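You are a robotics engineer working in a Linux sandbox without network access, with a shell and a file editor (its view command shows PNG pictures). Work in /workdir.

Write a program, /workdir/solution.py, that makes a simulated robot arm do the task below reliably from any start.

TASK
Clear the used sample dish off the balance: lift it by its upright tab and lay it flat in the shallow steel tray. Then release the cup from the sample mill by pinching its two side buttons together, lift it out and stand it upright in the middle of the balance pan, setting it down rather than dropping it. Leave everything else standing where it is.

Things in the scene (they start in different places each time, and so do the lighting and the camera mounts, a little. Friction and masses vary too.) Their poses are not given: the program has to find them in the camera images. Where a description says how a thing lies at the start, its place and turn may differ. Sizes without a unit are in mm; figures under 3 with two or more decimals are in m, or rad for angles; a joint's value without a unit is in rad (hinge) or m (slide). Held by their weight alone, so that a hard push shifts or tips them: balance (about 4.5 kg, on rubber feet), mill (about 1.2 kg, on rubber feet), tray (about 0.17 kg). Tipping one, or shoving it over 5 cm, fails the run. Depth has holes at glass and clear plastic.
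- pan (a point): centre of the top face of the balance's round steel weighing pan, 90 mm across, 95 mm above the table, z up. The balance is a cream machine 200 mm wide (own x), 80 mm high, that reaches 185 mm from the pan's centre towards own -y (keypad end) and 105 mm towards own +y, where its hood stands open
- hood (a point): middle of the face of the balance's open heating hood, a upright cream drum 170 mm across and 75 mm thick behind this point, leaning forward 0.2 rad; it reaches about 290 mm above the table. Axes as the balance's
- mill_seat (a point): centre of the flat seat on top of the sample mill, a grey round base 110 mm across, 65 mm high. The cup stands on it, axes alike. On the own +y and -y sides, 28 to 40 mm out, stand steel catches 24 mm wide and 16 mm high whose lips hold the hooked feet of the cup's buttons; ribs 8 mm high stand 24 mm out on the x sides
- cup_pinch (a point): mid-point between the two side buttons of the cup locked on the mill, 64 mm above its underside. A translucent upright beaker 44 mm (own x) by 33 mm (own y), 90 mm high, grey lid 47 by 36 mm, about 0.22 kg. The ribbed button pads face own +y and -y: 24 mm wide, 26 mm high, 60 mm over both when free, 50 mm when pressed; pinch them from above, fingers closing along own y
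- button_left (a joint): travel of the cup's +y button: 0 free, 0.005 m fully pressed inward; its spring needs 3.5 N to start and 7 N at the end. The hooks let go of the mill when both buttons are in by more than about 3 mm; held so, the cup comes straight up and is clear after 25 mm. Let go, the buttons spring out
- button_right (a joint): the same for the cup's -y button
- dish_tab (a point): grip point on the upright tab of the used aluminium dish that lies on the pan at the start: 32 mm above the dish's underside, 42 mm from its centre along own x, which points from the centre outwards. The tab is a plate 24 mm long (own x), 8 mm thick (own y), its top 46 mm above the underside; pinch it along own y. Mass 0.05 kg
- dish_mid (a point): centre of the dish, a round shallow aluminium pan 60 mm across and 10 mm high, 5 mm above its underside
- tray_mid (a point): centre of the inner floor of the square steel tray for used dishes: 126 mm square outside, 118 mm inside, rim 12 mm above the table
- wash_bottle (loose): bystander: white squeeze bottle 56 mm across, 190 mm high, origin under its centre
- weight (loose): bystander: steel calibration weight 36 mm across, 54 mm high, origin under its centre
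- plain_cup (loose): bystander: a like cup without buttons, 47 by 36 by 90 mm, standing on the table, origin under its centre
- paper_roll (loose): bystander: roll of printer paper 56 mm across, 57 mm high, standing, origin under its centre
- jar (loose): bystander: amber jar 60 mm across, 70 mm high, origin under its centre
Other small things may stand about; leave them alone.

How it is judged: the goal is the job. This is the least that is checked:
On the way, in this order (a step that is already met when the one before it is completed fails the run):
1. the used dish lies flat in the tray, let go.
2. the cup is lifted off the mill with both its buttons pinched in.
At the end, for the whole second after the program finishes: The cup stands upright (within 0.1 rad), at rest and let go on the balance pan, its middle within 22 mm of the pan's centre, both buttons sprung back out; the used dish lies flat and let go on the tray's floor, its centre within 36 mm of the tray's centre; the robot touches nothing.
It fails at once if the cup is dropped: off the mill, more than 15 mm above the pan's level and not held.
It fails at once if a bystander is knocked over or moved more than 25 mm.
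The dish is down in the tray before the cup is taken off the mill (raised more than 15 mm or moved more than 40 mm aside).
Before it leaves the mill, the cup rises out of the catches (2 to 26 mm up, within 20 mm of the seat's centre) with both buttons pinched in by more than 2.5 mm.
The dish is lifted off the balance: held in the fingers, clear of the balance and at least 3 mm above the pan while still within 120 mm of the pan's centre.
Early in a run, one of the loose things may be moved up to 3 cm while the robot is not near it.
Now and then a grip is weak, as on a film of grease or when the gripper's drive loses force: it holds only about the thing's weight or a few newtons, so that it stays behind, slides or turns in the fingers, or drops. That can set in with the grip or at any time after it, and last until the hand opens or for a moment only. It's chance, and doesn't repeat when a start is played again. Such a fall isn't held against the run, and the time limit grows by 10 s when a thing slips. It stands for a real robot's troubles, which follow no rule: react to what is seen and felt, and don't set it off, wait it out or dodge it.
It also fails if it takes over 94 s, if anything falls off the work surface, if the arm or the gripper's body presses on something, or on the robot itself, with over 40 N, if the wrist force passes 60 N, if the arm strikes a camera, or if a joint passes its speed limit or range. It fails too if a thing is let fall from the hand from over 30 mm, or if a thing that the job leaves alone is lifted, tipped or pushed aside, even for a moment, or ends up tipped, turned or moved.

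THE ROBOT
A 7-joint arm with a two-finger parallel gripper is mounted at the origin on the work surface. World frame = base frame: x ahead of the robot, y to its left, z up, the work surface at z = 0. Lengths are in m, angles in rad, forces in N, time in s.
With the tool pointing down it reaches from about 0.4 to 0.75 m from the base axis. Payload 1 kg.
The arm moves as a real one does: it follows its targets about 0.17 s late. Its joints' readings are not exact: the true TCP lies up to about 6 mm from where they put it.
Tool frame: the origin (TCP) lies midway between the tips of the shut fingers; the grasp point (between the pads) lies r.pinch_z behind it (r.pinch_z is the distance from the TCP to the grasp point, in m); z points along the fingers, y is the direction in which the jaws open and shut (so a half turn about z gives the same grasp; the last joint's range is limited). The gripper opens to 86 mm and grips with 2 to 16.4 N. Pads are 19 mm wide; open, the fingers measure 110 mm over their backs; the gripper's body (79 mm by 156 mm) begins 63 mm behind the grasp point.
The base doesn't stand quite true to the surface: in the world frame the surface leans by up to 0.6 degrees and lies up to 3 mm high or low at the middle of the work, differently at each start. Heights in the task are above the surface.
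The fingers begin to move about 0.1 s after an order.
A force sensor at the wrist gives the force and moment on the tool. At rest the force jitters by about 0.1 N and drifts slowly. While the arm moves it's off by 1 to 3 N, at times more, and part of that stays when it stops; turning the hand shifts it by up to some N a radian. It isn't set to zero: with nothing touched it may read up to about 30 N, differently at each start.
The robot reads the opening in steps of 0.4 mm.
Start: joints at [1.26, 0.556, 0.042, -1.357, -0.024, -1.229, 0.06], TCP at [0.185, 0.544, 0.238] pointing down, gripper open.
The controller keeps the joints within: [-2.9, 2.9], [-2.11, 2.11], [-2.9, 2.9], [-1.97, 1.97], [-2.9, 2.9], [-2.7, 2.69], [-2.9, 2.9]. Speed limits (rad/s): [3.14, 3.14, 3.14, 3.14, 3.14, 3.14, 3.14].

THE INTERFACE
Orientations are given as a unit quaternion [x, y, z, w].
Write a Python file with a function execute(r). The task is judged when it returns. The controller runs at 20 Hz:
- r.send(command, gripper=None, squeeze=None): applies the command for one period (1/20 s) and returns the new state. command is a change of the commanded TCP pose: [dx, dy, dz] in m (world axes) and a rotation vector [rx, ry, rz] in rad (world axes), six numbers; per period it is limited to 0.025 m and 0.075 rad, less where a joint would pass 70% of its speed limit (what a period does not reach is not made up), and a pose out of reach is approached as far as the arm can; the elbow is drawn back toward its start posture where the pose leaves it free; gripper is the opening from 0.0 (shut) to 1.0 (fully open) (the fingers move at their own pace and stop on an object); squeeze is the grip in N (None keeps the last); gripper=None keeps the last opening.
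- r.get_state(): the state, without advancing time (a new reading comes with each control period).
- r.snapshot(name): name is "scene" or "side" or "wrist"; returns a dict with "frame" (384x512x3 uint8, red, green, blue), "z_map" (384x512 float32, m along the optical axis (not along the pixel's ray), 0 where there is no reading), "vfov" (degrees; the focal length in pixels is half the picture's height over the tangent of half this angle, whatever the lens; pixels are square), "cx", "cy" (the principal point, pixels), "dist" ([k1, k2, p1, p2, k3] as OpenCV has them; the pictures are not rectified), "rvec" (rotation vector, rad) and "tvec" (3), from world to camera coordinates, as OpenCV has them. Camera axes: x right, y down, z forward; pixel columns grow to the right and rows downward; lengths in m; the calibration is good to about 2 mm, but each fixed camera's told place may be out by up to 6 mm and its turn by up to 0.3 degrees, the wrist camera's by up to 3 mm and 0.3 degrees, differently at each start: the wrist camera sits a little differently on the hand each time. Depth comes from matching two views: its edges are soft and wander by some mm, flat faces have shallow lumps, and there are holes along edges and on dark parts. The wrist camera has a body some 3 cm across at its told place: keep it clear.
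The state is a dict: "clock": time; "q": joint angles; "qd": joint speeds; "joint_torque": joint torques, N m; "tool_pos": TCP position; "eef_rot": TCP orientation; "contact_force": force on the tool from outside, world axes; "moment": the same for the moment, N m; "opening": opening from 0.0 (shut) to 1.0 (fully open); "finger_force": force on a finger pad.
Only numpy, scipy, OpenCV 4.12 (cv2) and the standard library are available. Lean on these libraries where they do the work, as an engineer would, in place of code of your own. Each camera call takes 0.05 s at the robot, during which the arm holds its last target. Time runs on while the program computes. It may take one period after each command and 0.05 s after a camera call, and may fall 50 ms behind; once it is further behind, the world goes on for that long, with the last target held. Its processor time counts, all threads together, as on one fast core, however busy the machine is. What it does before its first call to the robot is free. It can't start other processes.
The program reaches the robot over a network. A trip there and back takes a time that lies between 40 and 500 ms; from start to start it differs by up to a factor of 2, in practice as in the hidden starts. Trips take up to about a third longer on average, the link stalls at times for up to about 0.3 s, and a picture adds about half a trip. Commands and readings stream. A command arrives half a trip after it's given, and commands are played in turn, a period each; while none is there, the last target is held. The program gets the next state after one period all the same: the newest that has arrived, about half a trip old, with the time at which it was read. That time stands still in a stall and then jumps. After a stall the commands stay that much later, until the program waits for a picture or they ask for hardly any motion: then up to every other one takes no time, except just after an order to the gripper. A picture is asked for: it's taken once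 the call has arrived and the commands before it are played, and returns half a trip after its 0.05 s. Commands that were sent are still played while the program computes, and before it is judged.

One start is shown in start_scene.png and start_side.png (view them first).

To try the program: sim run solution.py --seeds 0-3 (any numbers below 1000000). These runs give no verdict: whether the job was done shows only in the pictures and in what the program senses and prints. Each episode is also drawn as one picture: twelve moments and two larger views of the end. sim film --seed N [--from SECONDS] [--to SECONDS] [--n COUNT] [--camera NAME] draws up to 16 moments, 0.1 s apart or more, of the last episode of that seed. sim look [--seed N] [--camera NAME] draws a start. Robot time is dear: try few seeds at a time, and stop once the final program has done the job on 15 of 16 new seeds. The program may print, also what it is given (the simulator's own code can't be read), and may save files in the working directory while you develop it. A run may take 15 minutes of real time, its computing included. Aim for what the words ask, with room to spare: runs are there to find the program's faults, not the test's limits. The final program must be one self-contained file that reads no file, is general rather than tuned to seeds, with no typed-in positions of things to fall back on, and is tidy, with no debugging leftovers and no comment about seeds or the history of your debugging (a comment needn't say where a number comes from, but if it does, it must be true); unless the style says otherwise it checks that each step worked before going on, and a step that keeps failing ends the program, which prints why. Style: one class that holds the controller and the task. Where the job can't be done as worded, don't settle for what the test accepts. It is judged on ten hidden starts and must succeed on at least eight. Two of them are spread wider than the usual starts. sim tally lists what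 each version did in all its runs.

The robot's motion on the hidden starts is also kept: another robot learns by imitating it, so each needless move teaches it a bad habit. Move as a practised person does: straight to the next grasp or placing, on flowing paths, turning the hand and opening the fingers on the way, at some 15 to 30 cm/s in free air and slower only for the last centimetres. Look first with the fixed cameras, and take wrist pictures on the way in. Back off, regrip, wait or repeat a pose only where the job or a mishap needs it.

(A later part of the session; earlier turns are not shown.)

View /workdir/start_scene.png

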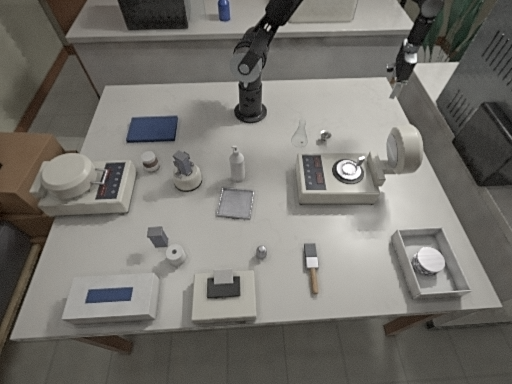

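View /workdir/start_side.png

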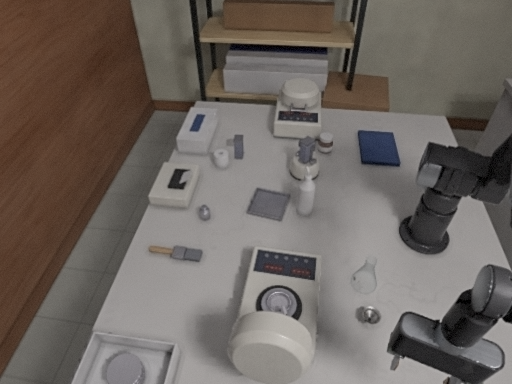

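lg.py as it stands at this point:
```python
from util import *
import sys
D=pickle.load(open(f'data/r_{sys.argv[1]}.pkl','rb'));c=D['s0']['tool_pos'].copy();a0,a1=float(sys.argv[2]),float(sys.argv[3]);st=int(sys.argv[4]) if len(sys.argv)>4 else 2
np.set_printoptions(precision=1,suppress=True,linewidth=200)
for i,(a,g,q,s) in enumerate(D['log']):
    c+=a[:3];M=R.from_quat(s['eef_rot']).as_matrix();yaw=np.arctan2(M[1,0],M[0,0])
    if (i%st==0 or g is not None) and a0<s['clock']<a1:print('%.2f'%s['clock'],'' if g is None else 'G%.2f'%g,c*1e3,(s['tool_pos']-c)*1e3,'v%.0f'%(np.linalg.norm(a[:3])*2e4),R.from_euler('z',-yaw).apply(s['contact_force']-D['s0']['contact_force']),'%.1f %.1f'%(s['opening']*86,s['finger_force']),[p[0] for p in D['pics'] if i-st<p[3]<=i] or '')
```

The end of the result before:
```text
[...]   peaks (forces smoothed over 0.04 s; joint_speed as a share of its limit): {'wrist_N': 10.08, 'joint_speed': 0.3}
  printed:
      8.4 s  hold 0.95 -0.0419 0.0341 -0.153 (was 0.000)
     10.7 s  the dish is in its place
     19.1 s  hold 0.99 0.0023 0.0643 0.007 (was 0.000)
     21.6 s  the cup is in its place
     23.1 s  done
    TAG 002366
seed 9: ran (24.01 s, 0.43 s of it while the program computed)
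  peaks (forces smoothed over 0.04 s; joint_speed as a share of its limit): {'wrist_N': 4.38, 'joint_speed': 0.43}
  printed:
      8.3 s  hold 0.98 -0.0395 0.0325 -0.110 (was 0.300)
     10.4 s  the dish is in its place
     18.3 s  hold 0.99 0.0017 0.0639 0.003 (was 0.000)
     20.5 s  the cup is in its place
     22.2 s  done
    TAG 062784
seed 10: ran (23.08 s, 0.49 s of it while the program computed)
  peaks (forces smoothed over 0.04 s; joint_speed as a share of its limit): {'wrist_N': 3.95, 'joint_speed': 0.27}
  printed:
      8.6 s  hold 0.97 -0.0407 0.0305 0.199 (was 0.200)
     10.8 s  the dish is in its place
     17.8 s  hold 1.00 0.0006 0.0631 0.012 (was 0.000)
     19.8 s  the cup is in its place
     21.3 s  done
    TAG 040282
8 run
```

```bash
cd /workdir; python3 lg.py 141278 16 19 1; echo; python3 lg.py 063154 15.3 18 1; echo; python3 lg.py 027799 8 13.3 4; echo; python3 lg.py 033666 22.4 27.5 4; echo; python3 lg.py 062784 5 10.5 2; python3 lg.py 002366 5 8.5 2
```

```text
16.10  [ 590.1 -182.2  126.9] [ 2.3  4.7 36.8] v50 [-0.2  0.6 -0.6] 81.9 0.0 
16.15  [ 590.1 -182.2  124.8] [ 1.9  4.  31.3] v41 [-0.4  0.5  0.1] 81.9 0.0 
16.20  [ 590.1 -182.2  123. ] [ 1.8  4.  26.7] v37 [-1.   0.6 -0.6] 81.9 0.0 
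16.26  [ 590.1 -182.2  121.3] [ 1.9  4.1 22.5] v34 [-0.2  0.9 -0.6] 81.9 0.0 
16.31  [ 590.1 -182.2  120.1] [ 2.2  3.8 19.8] v24 [-0.   0.7 -0.5] 81.9 0.0 
16.35  [ 590.1 -182.2  119.5] [ 2.3  3.5 17.7] v12 [-0.5  0.8 -0.3] 81.9 0.0 
16.41  [ 590.1 -182.2  119.4] [ 2.3  3.1 14.3] v2 [-0.7  0.9 -0.1] 81.9 0.0 
16.46  [ 590.1 -182.2  119.4] [ 2.3  2.9 11.7] v0 [-0.4  0.9  0.1] 81.9 0.0 
16.50  [ 590.1 -182.2  119.4] [2.3 2.9 9.8] v0 [-0.4  1.1  0.3] 81.9 0.0 
16.55  [ 590.1 -182.2  119.4] [2.4 3.  7.9] v0 [0.1 0.6 0. ] 81.9 0.0 
16.61 G0.00 [ 590.1 -182.2  119.4] [2.3 3.  5.9] v0 [ 0.6  1.1 -0.2] 81.9 0.0 
16.66  [ 590.1 -182.2  119.4] [2.3 3.  4.7] v0 [-0.1  1.1 -0.3] 81.9 0.0 
16.71  [ 590.1 -182.2  119.4] [2.3 2.9 4. ] v0 [-0.1  1.1  0. ] 81.9 0.0 
16.76  [ 590.1 -182.2  119.4] [2.3 2.9 3.7] v0 [-0.2  1.2  0.1] 81.9 0.0 
16.79  [ 590.1 -182.2  119.4] [2.4 2.8 3.4] v0 [-0.4  1.   0.3] 81.9 0.0 
16.84  [ 590.1 -182.2  119.4] [2.3 2.9 2.8] v0 [-0.6  0.9  0.2] 81.9 0.0 
16.89  [ 590.1 -182.2  119.4] [2.1 3.  2.3] v0 [-0.4  0.8  0. ] 79.8 0.0 
16.93  [ 590.1 -182.2  119.4] [2.  3.  2.1] v0 [-0.4  1.   0.2] 75.8 0.0 
16.99  [ 590.1 -182.2  119.4] [1.4 2.4 1.7] v0 [-0.8 -0.5  2.3] 65.0 1.2 
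17.03  [ 590.1 -182.2  119.4] [0.9 1.6 1.8] v0 [-0.6  1.2  2.4] 57.7 4.5 
17.11  [ 590.1 -182.2  119.4] [1.1 1.4 2. ] v0 [-1.  -1.   4.5] 49.4 16.3 
17.15  [ 590.1 -182.2  119.4] [1.1 1.5 1.9] v0 [-2.  -1.2  8.2] 49.4 16.2 
17.20  [ 590.1 -182.2  119.4] [1.1 1.5 1.9] v0 [-2.1 -0.8  7.2] 49.4 16.2 
17.26  [ 590.1 -182.2  119.9] [1.1 1.5 1.4] v10 [-1.8 -1.1  7.3] 49.4 16.2 
17.29  [ 590.1 -182.2  121. ] [1.1 1.5 0.3] v22 [-1.9 -1.1  7. ] 49.4 16.2 
17.36  [ 590.1 -182.2  122.7] [ 1.1  1.5 -1.3] v33 [-2.  -0.9  7.1] 49.4 16.2 
17.41  [ 590.1 -182.2  124.4] [ 1.1  1.5 -3.1] v35 [-2.  -1.   7.1] 49.4 16.2 
17.46  [ 590.1 -182.2  126.2] [ 1.1  1.5 -4.8] v35 [-1.9 -1.1  7.1] 49.4 16.2 
17.51  [ 590.1 -182.2  127.9] [ 1.   1.5 -6.6] v35 [-1.8 -0.9  6.8] 49.4 16.2 
17.56  [ 590.1 -182.2  129.7] [ 1.   1.5 -8.3] v35 [-1.6 -0.8  5.7] 49.4 16.2 
17.61  [ 590.1 -182.2  131.4] [  1.    1.5 -10. ] v35 [-1.3 -0.9  3.8] 49.4 16.3 
17.66  [ 590.1 -182.2  133.2] [  1.2   1.7 -11.7] v35 [-0.4 -0.6  0.4] 49.4 16.2 
17.71  [ 590.1 -182.2  134.9] [  2.1   3.  -13.2] v35 [ 0.3  1.8 -2.3] 49.4 16.2 
17.76  [ 590.1 -182.2  136.7] [  1.6   4.7 -13.8] v35 [-0.1  1.6 -2.4] 49.4 16.2 
17.80  [ 590.1 -182.2  138.4] [  1.5   4.9 -14.2] v35 [ 1.7  0.9 -7.9] 49.4 16.3 
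17.84 G0.95 [ 590.1 -182.2  138.4] [  0.6   5.2 -14. ] v0 [ 1.   1.3 -9.7] 49.4 16.2 
17.90  [ 590.1 -182.2  138.4] [ -0.9   4.9 -12.5] v0 [  0.2   1.4 -11.1] 49.4 16.3 
17.96  [ 590.1 -182.2  138.4] [-2.7  4.2 -9.9] v0 [  0.2   0.3 -10.7] 49.4 16.3 
18.00  [ 590.1 -182.2  138.4] [-3.6  3.9 -8.3] v0 [ -0.4  -0.1 -11.6] 49.4 16.3 
18.06  [ 590.1 -182.2  138.4] [-3.8  3.4 -5.8] v0 [ -0.3  -1.2 -11.5] 49.4 16.4 
18.11  [ 590.1 -182.2  138.4] [-2.9  3.3 -3.5] v0 [ -0.1  -0.2 -11.5] 49.4 16.4 
18.15  [ 590.1 -182.2  138.4] [-0.9  3.6 -1.4] v0 [-0.4  0.6 -9.8] 52.3 6.5 
18.21  [ 590.1 -182.2  138.4] [2.2 4.5 1.4] v0 [-0.1  0.8 -8.1] 60.6 4.3 
18.25  [ 590.1 -182.2  138.4] [4.1 4.5 4. ] v0 [-0.6  0.8 -1.3] 67.9 0.0 
18.30  [ 590.1 -182.2  138.4] [6.5 3.3 7.5] v0 [-0.4  0.7  0.1] 76.2 0.0 
18.33  [ 590.1 -182.2  138.4] [6.5 2.3 8.2] v0 [0.7 1.3 0.1] 79.0 0.0 

15.32 G0.00 [ 474.1 -223.4  124.3] [ 1.   1.  10.3] v0 [ 0.7 -1.   0.1] 81.9 0.0 
15.36  [ 474.1 -223.4  124.3] [1.4 1.6 8.5] v0 [ 0.4 -0.8  0.2] 81.9 0.0 
15.42  [ 474.1 -223.4  124.3] [1.8 2.4 6.4] v0 [ 0.6 -0.2  0.1] 81.9 0.0 
15.47  [ 474.1 -223.4  124.3] [1.9 2.7 5. ] v0 [ 0.3 -0.8 -0.3] 81.9 0.0 
15.52  [ 474.1 -223.4  124.3] [2.  2.9 4.1] v0 [ 0.5 -1.1  0.3] 81.9 0.0 
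15.55  [ 474.1 -223.4  124.3] [2.1 3.  3.8] v0 [ 0.4 -0.9 -0.2] 81.9 0.0 
15.60  [ 474.1 -223.4  124.3] [2.3 3.2 3.5] v0 [ 0.5 -0.6 -0.1] 81.9 0.0 
15.67  [ 474.1 -223.4  124.3] [2.4 3.2 3.3] v0 [ 0.4 -0.6  0.4] 81.9 0.0 
15.71  [ 474.1 -223.4  124.3] [2.4 3.1 3.2] v0 [ 0.4 -0.7  0.3] 81.9 0.0 
15.73  [ 474.1 -223.4  124.3] [2.4 3.1 3.1] v0 [ 0.3 -0.5  0.3] 79.8 0.0 
15.82  [ 474.1 -223.4  124.3] [2.3 3.  2.9] v0 [0.3 0.1 0.6] 67.9 1.0 
15.86  [ 474.1 -223.4  124.3] [2.1 1.7 3.2] v0 [ 0.8 -3.   2.1] 60.6 2.2 
15.90  [ 474.1 -223.4  124.3] [1.9 1.8 3.3] v0 [-0.  -0.9  3.1] 53.4 6.1 
15.94  [ 474.1 -223.4  124.3] [2.5 1.8 3.6] v0 [-0.3 -1.6  2.9] 49.1 16.3 
16.00  [ 474.1 -223.4  124.3] [2.2 1.9 3.4] v0 [-0.2 -2.   6. ] 49.1 16.3 
16.06  [ 474.1 -223.4  124.3] [2.2 1.9 3.4] v0 [-0.5 -1.9  6.7] 49.1 16.3 
16.11  [ 474.1 -223.4  124.8] [2.3 1.9 2.9] v10 [-0.5 -1.8  7.1] 49.1 16.3 
16.16  [ 474.1 -223.4  125.8] [2.3 1.8 1.9] v21 [-0.6 -1.7  7.1] 49.1 16.3 
16.20  [ 474.1 -223.4  127.5] [2.3 1.8 0.2] v33 [-0.5 -1.9  7.8] 49.4 16.3 
16.26  [ 474.1 -223.4  129.2] [ 2.3  1.8 -1.5] v35 [-0.5 -1.7  8.2] 49.4 16.3 
16.31  [ 474.1 -223.4  131. ] [ 2.3  1.8 -3.3] v35 [-0.8 -1.7  8.8] 49.4 16.3 
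16.36  [ 474.1 -223.4  132.7] [ 2.4  1.8 -5.1] v35 [-0.8 -1.6  9.2] 49.4 16.3 
16.42  [ 474.1 -223.4  134.5] [ 2.4  1.8 -6.8] v35 [-0.8 -1.6  9.7] 49.4 16.3 
16.46  [ 474.1 -223.4  136.2] [ 2.4  1.8 -8.6] v35 [-0.9 -1.6 10.1] 49.4 16.3 
16.48  [ 474.1 -223.4  138. ] [  2.4   1.8 -10.4] v35 [-1.1 -1.6 10.3] 49.4 16.3 
16.57  [ 474.1 -223.4  139.7] [  2.4   1.7 -12.1] v35 [-1.1 -1.5 10.8] 49.4 16.3 
16.61  [ 474.1 -223.4  141.5] [  2.5   1.7 -13.9] v35 [-1.2 -1.6 10.7] 49.4 16.3 
16.64  [ 474.1 -223.4  143.2] [  2.4   1.8 -15.6] v35 [-0.4 -1.8  8.5] 49.4 16.3 
16.70  [ 474.1 -223.4  145. ] [  2.1   2.  -17.2] v35 [ 1.  -2.1  3. ] 49.1 16.3 
16.76  [ 474.1 -223.4  146.7] [  1.5   2.7 -18.8] v35 [ 2.2 -1.6 -1.8] 49.1 16.2 
16.80  [ 474.1 -223.4  148.6] [  0.4   4.1 -20.3] v37 [ 1.4 -1.7 -3. ] 49.1 16.2 
16.84  [ 474.1 -223.4  150.6] [  0.9   4.9 -20.9] v41 [ 2.1 -0.1 -2.3] 49.1 16.2 
16.90  [ 474.4 -223.4  152.9] [ -1.    5.5 -21.9] v47 [ 2.2 -1.2 -9. ] 49.1 16.2 
16.97 G0.95 [ 474.4 -223.4  152.9] [ -3.1   6.  -20. ] v0 [  1.2  -1.9 -10.8] 49.1 16.2 
17.01  [ 474.4 -223.4  152.9] [ -4.1   5.8 -17.8] v0 [ -0.4  -2.9 -11. ] 49.1 16.2 
17.05  [ 474.4 -223.4  152.9] [ -4.2   5.2 -15.5] v0 [ -0.7  -2.8 -11.2] 49.1 16.2 
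17.05  [ 474.4 -223.4  152.9] [ -4.2   5.2 -15.5] v0 [ -0.7  -2.8 -11.2] 49.1 16.2 
17.05  [ 474.4 -223.4  152.9] [ -4.2   5.2 -15.5] v0 [ -0.7  -2.8 -11.2] 49.1 16.2 
17.22  [ 474.4 -223.4  152.9] [-0.3  3.5 -6.6] v0 [  0.3  -2.2 -11.9] 49.1 16.2 
17.27  [ 474.4 -223.4  152.9] [ 0.5  4.1 -4.4] v0 [ -0.   -1.3 -11.9] 49.1 16.2 
17.30  [ 474.4 -223.4  152.9] [ 0.8  4.3 -2.9] v0 [ -0.2  -1.3 -12.1] 49.1 16.2 
17.36  [ 474.4 -223.4  152.9] [ 1.3  4.2 -0.5] v0 [ -0.4  -1.2 -11.5] 49.4 13.7 
17.42  [ 474.4 -223.4  152.9] [2.5 4.1 1.6] v0 [ 0.1 -0.3 -9.5] 55.6 5.6 
17.44  [ 474.4 -223.4  152.9] [2.8 4.1 2.3] v0 [ 0.1 -0.2 -8.6] 59.2 4.5 
17.50  [ 474.4 -223.4  152.9] [4.9 2.8 5. ] v0 [ 1.8  0.4 -0.1] 68.9 0.0 
17.54  [ 474.4 -223.4  152.9] [6.2 1.3 7.1] v0 [ 1.4 -1.1  0.8] 75.8 0.0 
17.62  [ 474.4 -223.4  152.9] [5.7 1.9 6.7] v0 [ 0.3 -0.5 -0.2] 80.8 0.2 

8.10  [ 609.9 -109.6   81.9] [ 4.7  4.5 13.8] v26 [0.9 0.  0.7] 7.9 16.4 ['wrist']
8.28  [ 599.4 -103.8   65.1] [16.  -1.7 29.5] v144 [ 1.  -0.   0.8] 7.9 16.4 
8.49  [591.5 -99.4  46. ] [17.1 -5.3 37. ] v80 [1.3 0.  0.6] 7.9 16.4 
8.69  [591.5 -99.4  35.8] [ 6.1  2.3 28. ] v38 [ 1.3 -0.4 -0.3] 7.9 16.4 
8.89  [591.5 -99.4  30.5] [ 3.5  3.6 19.6] v12 [ 0.9 -0.1  0.8] 7.9 16.4 
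9.10  [591.5 -99.4  30. ] [ 2.9  3.7 12.3] v3 [ 0.3 -0.1  0.6] 7.9 16.4 
9.28  [591.5 -99.4  29.4] [ 2.8  3.7 11.1] v3 [ 0.9 -0.1  0.9] 7.9 16.4 
9.47  [591.5 -99.4  28.8] [ 2.5  2.8 11.2] v3 [ 0.7 -0.3  0.8] 7.9 16.4 
9.69  [591.5 -99.4  28.2] [ 2.8  4.4 11.1] v3 [ 1.1 -0.1  1. ] 7.9 16.4 
9.89  [591.5 -99.4  27.6] [ 2.9  4.6 11. ] v3 [0.7 0.1 0.9] 7.9 16.4 
10.08  [591.5 -99.4  27. ] [ 2.8  3.9 10.9] v3 [ 0.9 -0.4  0.6] 7.9 16.4 
10.29  [591.5 -99.4  26.4] [ 2.8  3.7 10.9] v3 [ 0.9 -0.2  0.3] 7.9 16.4 
10.49  [591.5 -99.4  25.8] [ 2.8  3.7 10.9] v3 [0.9 0.1 0.5] 7.9 16.4 
10.69  [591.5 -99.4  25.2] [ 2.8  3.8 10.9] v3 [ 0.9 -0.   0.5] 7.9 16.4 
10.90  [591.5 -99.4  24.6] [ 2.8  3.8 10.9] v3 [ 0.7 -0.2  0.6] 7.9 16.4 
11.10  [591.5 -99.4  24. ] [ 2.8  3.8 10.9] v3 [ 1.  -0.1  0.6] 7.9 16.4 
11.29  [591.5 -99.4  23.4] [ 2.8  3.8 10.9] v3 [ 0.9 -0.   0.6] 7.9 16.4 
11.50  [591.5 -99.4  22.8] [ 2.8  3.8 10.9] v3 [ 0.8 -0.1  0.4] 7.9 16.4 
11.70  [591.5 -99.4  22.2] [ 2.8  3.8 10.9] v3 [ 1.  -0.   0.8] 7.9 16.4 
11.90  [591.5 -99.4  21.6] [ 2.8  3.8 10.9] v3 [ 0.8 -0.4  0.6] 7.9 16.4 
12.07  [591.5 -99.4  21. ] [ 2.8  3.8 10.9] v3 [0.8 0.1 0.5] 7.9 16.4 
12.28  [591.5 -99.4  20.4] [ 2.8  3.8 10.9] v3 [ 0.9 -0.2  0.6] 7.9 16.4 
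12.34 G0.47 [591.5 -99.4  20.4] [ 2.8  3.7 10.8] v0 [ 0.6 -0.1  1.2] 7.9 16.4 
12.49  [591.5 -99.4  20.4] [ 3.   3.6 10.8] v0 [0.3 0.  2.8] 7.9 16.4 
12.70  [591.5 -99.4  20.4] [3.3 3.7 9.8] v0 [ 1.2 -0.2  0.8] 14.1 0.0 

22.80  [528.2 269.9 182. ] [ 0.2 -3.4 15.8] v83 [ 0.3 -0.3 -1. ] 48.7 16.3 ['wrist']
23.00  [530.6 276.7 170.6] [-0.7 -7.6 24.4] v58 [-0.6 -0.7 -1.1] 48.7 16.3 
23.22  [530.6 276.7 162.6] [ 2.4  1.1 21.6] v35 [ 0.   0.4 -1.5] 48.7 16.3 
23.42  [530.6 276.7 160.1] [ 5.5  3.8 17.4] v3 [ 0.4 -0.1 -1.3] 48.7 16.3 
23.61  [530.6 276.7 159.5] [ 3.5  3.4 11.8] v3 [ 0.3 -0.4 -1.4] 48.7 16.3 
23.81  [530.6 276.7 158.9] [ 3.2  3.6 11.1] v3 [ 0.5 -0.5 -1.4] 48.7 16.3 
23.99  [530.6 276.7 158.3] [ 2.9  3.6 10.9] v3 [ 0.2 -0.2 -1.6] 48.7 16.3 
24.22  [530.6 276.7 157.7] [ 2.8  3.6 10.6] v3 [ 0.1 -0.2 -1.2] 48.7 16.3 
24.41  [530.6 276.7 157.1] [ 2.7  3.8 10.6] v3 [ 0.1 -0.3 -1.5] 48.7 16.3 
24.60  [530.6 276.7 156.5] [ 2.5  4.3 10.6] v3 [-0.  -0.5 -1.3] 48.7 16.3 
24.81  [530.6 276.7 155.9] [ 2.4  4.3 10.5] v3 [ 0.1 -0.4 -1.2] 48.7 16.3 
25.02  [530.6 276.7 155.3] [ 2.4  4.4 10.5] v3 [ 0.1 -0.6 -1. ] 48.7 16.3 
25.20  [530.6 276.7 154.7] [ 2.4  4.3 10.6] v3 [ 0.2 -0.5 -1. ] 48.7 16.3 
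25.42  [530.6 276.7 154.1] [ 2.4  4.3 10.5] v3 [ 0.2 -0.5 -0.9] 48.7 16.3 
25.61  [530.6 276.7 153.5] [ 2.4  4.3 10.5] v3 [ 0.1 -0.6 -0.5] 48.7 16.3 
25.81  [530.6 276.7 152.9] [ 2.4  4.4 10.5] v3 [-0.1 -0.3 -0.9] 48.7 16.3 
26.01  [530.6 276.7 152.3] [ 2.4  4.4 10.6] v3 [ 0.1 -0.3 -1.2] 48.7 16.3 
26.22  [530.6 276.7 151.7] [ 2.4  4.4 10.5] v3 [-0.1 -0.3 -1.2] 48.7 16.3 
26.42  [530.6 276.7 151.1] [ 2.4  4.4 10.5] v3 [-0.1 -0.2 -1.1] 48.7 16.3 
26.61  [530.6 276.7 150.5] [ 2.6  4.5 10.8] v3 [-0.  -0.2 -0.1] 48.7 16.3 
26.76 G0.95 [530.6 276.7 150.2] [ 2.8  4.5 11. ] v0 [-0.  -0.2  0.7] 48.7 16.3 
26.80  [530.6 276.7 150.2] [ 2.8  4.6 11. ] v0 [ 0.  -0.2  1.2] 48.7 16.3 
27.00  [530.6 276.7 150.2] [ 3.   4.6 10.7] v0 [-0.4 -0.5  3.3] 53.1 6.0 
27.18  [530.6 276.7 150.2] [2.2 4.3 9.1] v0 [-0.1 -0.5  0.9] 79.4 0.0 

5.24  [567.  179.5 116.9] [ 0.9 -0.7 -1.6] v0 [-0.4 -0.6 -0.2] 28.5 0.0 ['scene']
5.33  [567.  179.5 116.9] [ 0.8 -0.6 -1.8] v0 [-0.5 -0.7 -0.1] 12.6 0.0 
5.43  [567.  179.5 116.9] [ 0.8 -0.6 -1.9] v0 [-0.4 -0.8  0.4] 7.9 16.4 
5.55  [567.  179.5 116.9] [ 0.8 -0.6 -1.9] v0 [-0.3 -0.7 -0.3] 7.9 16.4 
5.64  [567.  179.5 118.5] [ 0.7 -0.4 -3. ] v21 [-0.6 -0.7 -0.6] 7.9 16.4 
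5.75  [567.  179.5 121.9] [ 1.1 -0.4 -5.5] v35 [-0.2 -0.8 -0.5] 7.9 16.4 
5.85  [567.  179.5 125.4] [ 1.2 -0.5 -8.2] v35 [-0.6 -0.5 -1.2] 7.9 16.4 
5.94  [567.  179.5 128.9] [  2.   -0.3 -10. ] v36 [-0.4 -0.6 -1.1] 7.9 16.4 
6.03  [566.8 179.  133.2] [  1.5  -0.  -11.4] v47 [-0.3 -0.3 -0.7] 7.9 16.4 
6.15  [565.8 176.  138.5] [  1.8   2.8 -13.1] v69 [-0.5 -0.8 -0.9] 7.9 16.4 
6.25  [563.3 168.4 143.8] [  3.4  10.2 -14.9] v105 [-0.4 -0.4 -1.1] 7.9 16.4 
6.35  [559.1 155.6 148.6] [  7.1  22.1 -15.3] v158 [-0.9 -0.6 -1.3] 7.9 16.4 
6.42  [552.5 135.8 152.8] [ 14.3  39.7 -14.9] v231 [-1.  -0.  -0.9] 7.9 16.4 
6.55  [544.3 111.  155.8] [ 21.1  54.7 -10. ] v269 [-0.3  1.1 -0.6] 7.9 16.4 
6.65  [535.9  85.4 157.3] [22.9 67.2 -7.4] v270 [-1.5  0.7 -0.8] 7.9 16.4 
6.74  [527.4  59.8 157.5] [25.4 76.8 -4. ] v270 [-0.6  0.1 -1.3] 7.9 16.4 
6.83  [518.9  34.2 156.6] [27.4 80.3 -0.1] v270 [-0.4  0.2 -0.4] 7.9 16.4 
6.94  [510.4   8.6 154.9] [27.5 77.9  3.6] v270 [-0.1 -1.6 -0.2] 7.9 16.4 
7.04  [502.  -16.9 152.3] [27.7 78.4  6.6] v270 [-0.9 -0.3 -1.1] 7.9 16.4 
7.13  [493.6 -42.3 148.7] [28.6 80.2  9.5] v270 [-0.2 -0.5 -1.2] 7.9 16.4 
7.25  [485.2 -67.6 144.2] [27.3 75.7 12.1] v270 [-0.6 -1.  -1.7] 7.9 16.4 
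7.33  [476.9 -92.7 138.7] [29.4 81.7 15.8] v270 [-0.6 -1.2  0.1] 7.9 16.4 
7.44  [ 468.7 -117.5  131.9] [28.  76.9 18.6] v270 [-0.5 -1.  -0.3] 7.9 15.9 
7.53  [ 460.6 -141.9  123.6] [29.4 80.2 23.1] v270 [-0.7 -1.8 -1.7] 7.9 14.8 
7.62  [ 452.8 -165.6  113.7] [29.1 78.8 28.4] v268 [-1.9 -0.3 -1.2] 7.9 14.8 
7.74  [ 446.  -186.2  102.8] [27.7 70.2 34.6] v231 [-0.6 -0.5  0.2] 7.9 14.8 
7.84  [ 441.2 -200.7   93.4] [25.  60.3 36.2] v162 [ 0.1  0.4 -1.7] 7.9 14.8 
7.94  [ 438.4 -209.2   86.9] [20.1 45.3 32.8] v93 [-0.7 -0.5 -1. ] 7.9 14.8 
8.04  [ 437.3 -212.3   84.2] [14.3 28.5 25.2] v27 [ 0.2 -0.6 -1. ] 7.9 14.8 
8.39  [ 437.3 -212.6   83.6] [2.7 1.5 2.8] v8 [-0.7 -0.9 -1. ] 7.9 14.8 ['wrist']
8.50  [ 438.4 -212.7   80.2] [1.3 1.1 5.1] v46 [-0.8 -0.7 -0.6] 7.9 14.8 
8.59  [ 441.9 -213.1   75. ] [-2.3  1.   9.7] v66 [-1.  -0.6 -0.4] 7.9 14.8 
8.69  [ 447.6 -213.6   69.4] [-7.6  0.8 13.3] v86 [-0.8 -0.3 -0.3] 7.9 14.8 
8.79  [ 455.  -214.3   63.1] [-14.6   0.5  12.8] v98 [-0.7 -0.1 -0.3] 7.9 14.8 
8.90  [ 461.3 -214.9   57.3] [-19.4  -1.9  11.7] v80 [ 0.5 -0.1 -0.7] 7.9 14.8 
8.99  [ 465.4 -215.3   51.1] [-17.6  -1.8  12.9] v76 [-0.1 -0.3 -1. ] 7.9 14.8 
9.09  [ 466.6 -215.4   43.3] [-12.7  -1.4  15.1] v79 [-1.5 -1.6 -1.1] 7.9 14.8 
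9.20  [ 466.6 -215.4   37.3] [-7.4 -1.7 15.4] v54 [-1.  -0.8 -0.4] 7.9 14.8 
9.28  [ 466.6 -215.4   33.2] [-4.8 -1.7 14.4] v38 [-0.6 -0.7 -0.9] 7.9 16.4 
9.40  [ 466.6 -215.4   29.8] [-2.2 -2.4 13.2] v34 [-1.3 -0.6 -0.6] 7.9 16.4 
9.50  [ 466.6 -215.4   28. ] [ 0.1 -3.1 10.8] v12 [-0.5 -1.4 -0.8] 7.9 16.4 
9.59  [ 466.6 -215.4   27.8] [ 0.  -2.5  6.7] v3 [-1.1 -1.1 -0.8] 7.9 16.4 
9.70  [ 466.6 -215.4   27.5] [ 0.5 -1.9  3.3] v3 [-1.6 -0.5  2.5] 7.9 16.4 
9.74 G0.47 [ 466.6 -215.4   27.5] [ 1.1 -2.2  3.1] v0 [-1.4 -0.6  3.5] 7.9 16.4 
9.79  [ 466.6 -215.4   27.5] [ 2.  -2.4  2.8] v0 [-1.5 -1.1  4.7] 7.9 16.4 
9.90  [ 466.6 -215.4   27.5] [ 2.2 -2.1  2.1] v0 [-1.3 -1.1  4.7] 7.9 16.4 
10.00  [ 466.6 -215.4   27.5] [ 0.8 -0.3  0.1] v0 [-1.  -0.4 -0.7] 14.1 0.0 
10.09  [ 466.6 -215.4   27.5] [ 0.4  0.  -0.3] v0 [-0.9 -1.1 -0.3] 29.2 0.0 
5.13  [508.6 221.  117.5] [1.  0.5 0.4] v0 [0.2 0.1 0.1] 20.2 0.0 ['scene']
5.23  [508.6 221.  117.5] [1.1 0.1 0.4] v0 [ 0.2 -0.2  0. ] 7.9 16.4 
5.34  [508.6 221.  117.5] [ 1.2 -0.   0.4] v0 [0.3 0.2 1. ] 7.9 16.4 
5.42  [508.6 221.  118. ] [ 1.2 -0.  -0.1] v10 [0.1 0.3 1.3] 7.9 16.4 
5.53  [508.6 221.  120.8] [ 1.4 -0.1 -2.9] v34 [0.1 0.4 2.5] 7.9 16.4 
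5.62  [508.6 221.  124.3] [ 1.4 -0.2 -6.4] v35 [0.3 0.7 3.1] 7.9 16.4 
5.73  [508.6 221.  127.8] [  1.6  -0.2 -10. ] v35 [0.6 0.6 3. ] 7.9 16.4 
5.82  [508.6 220.9 131.6] [  0.9  -0.6 -13.7] v40 [ 1.4 -0.9  1.5] 7.9 16.4 
5.93  [509.1 219.3 136.5] [ -2.6  -0.7 -16.1] v57 [-0.  -0.1 -0.4] 7.9 16.4 
6.03  [510.6 213.6 141.5] [ -4.    5.2 -16.6] v87 [-0.5 -0.  -0.8] 7.9 16.4 
6.13  [513.4 203.1 146.2] [ -5.2  16.1 -15.1] v131 [ 0.1  0.  -0.5] 7.9 16.4 
6.23  [517.9 186.5 150.5] [ -8.3  30.4 -13.7] v195 [ 0.9  0.7 -0.4] 7.9 16.4 
6.33  [524.2 163.1 154.2] [-12.4  47.7 -12.5] v258 [ 2.   0.4 -0.7] 7.9 16.4 
6.43  [531.2 137.1 156.6] [-15.5  61.   -9.6] v270 [ 0.4  0.5 -0.2] 7.9 16.4 
6.53  [538.2 111.1 157.8] [-17.8  70.8  -6.9] v270 [ 0.2  0.4 -0.9] 7.9 16.4 
6.63  [545.3  85.  158.1] [-18.   72.1  -3.5] v270 [ 1.4  0.9 -0.1] 7.9 16.4 
6.73  [552.3  59.  157.6] [-18.1  73.2  -0.8] v270 [ 0.5 -0.4 -0.4] 7.9 16.4 
6.83  [559.3  32.9 156.4] [-18.2  73.2   1.7] v270 [-0.6  0.4 -0.8] 7.9 16.4 
6.93  [566.3   6.9 154.6] [-17.8  72.7   6.2] v270 [1.2 0.4 0.6] 7.9 16.4 
7.03  [573.4 -19.  152.1] [-16.9  71.8  10.7] v270 [ 1.5 -0.   0. ] 7.9 16.4 
7.12  [580.3 -44.9 149. ] [-18.5  76.3  12.7] v270 [ 1.6  0.5 -0.5] 7.9 16.4 
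7.23  [587.3 -70.7 145.2] [-17.3  71.8  14.4] v270 [-0.2  0.9 -1.4] 7.9 16.4 
7.33  [594.2 -96.4 140.5] [-17.4  71.4  16.5] v270 [ 0.2 -0.9 -1.7] 7.9 16.4 
7.43  [ 601.1 -121.9  135. ] [-17.3  71.1  18.7] v270 [ 0.   1.2 -1. ] 7.9 16.4 
7.53  [ 607.9 -147.2  128.5] [-17.3  70.6  21.2] v270 [ 0.4 -0.   1.3] 7.9 16.4 
7.63  [ 614.7 -172.2  120.8] [-17.2  69.9  24.1] v270 [ 0.7  0.7 -1.7] 7.9 16.4 
7.73  [ 621.3 -196.6  111.6] [-16.9  68.8  27.6] v269 [0.7 0.2 0.2] 7.9 16.4 
7.83  [ 627.2 -218.5  101.6] [-16.1  65.4  30.8] v237 [0.3 0.7 0.8] 7.9 16.4 
7.93  [ 631.4 -234.3   92.7] [-13.7  56.3  31.5] v169 [-0.6 -0.2 -0.6] 7.9 16.4 
8.03  [ 634.  -243.8   86.5] [-10.2  41.7  28.3] v99 [ 0.6  0.4 -0.4] 7.9 16.4 
8.13  [ 635.  -247.7   83.8] [-6.7 24.9 21.2] v32 [-0.4  0.6 -0.4] 7.9 16.4 
8.45  [ 635.2 -248.1   83.1] [0.5 1.2 2.7] v7 [ 0.4  0.3 -0.6] 7.9 16.4 ['wrist']
```

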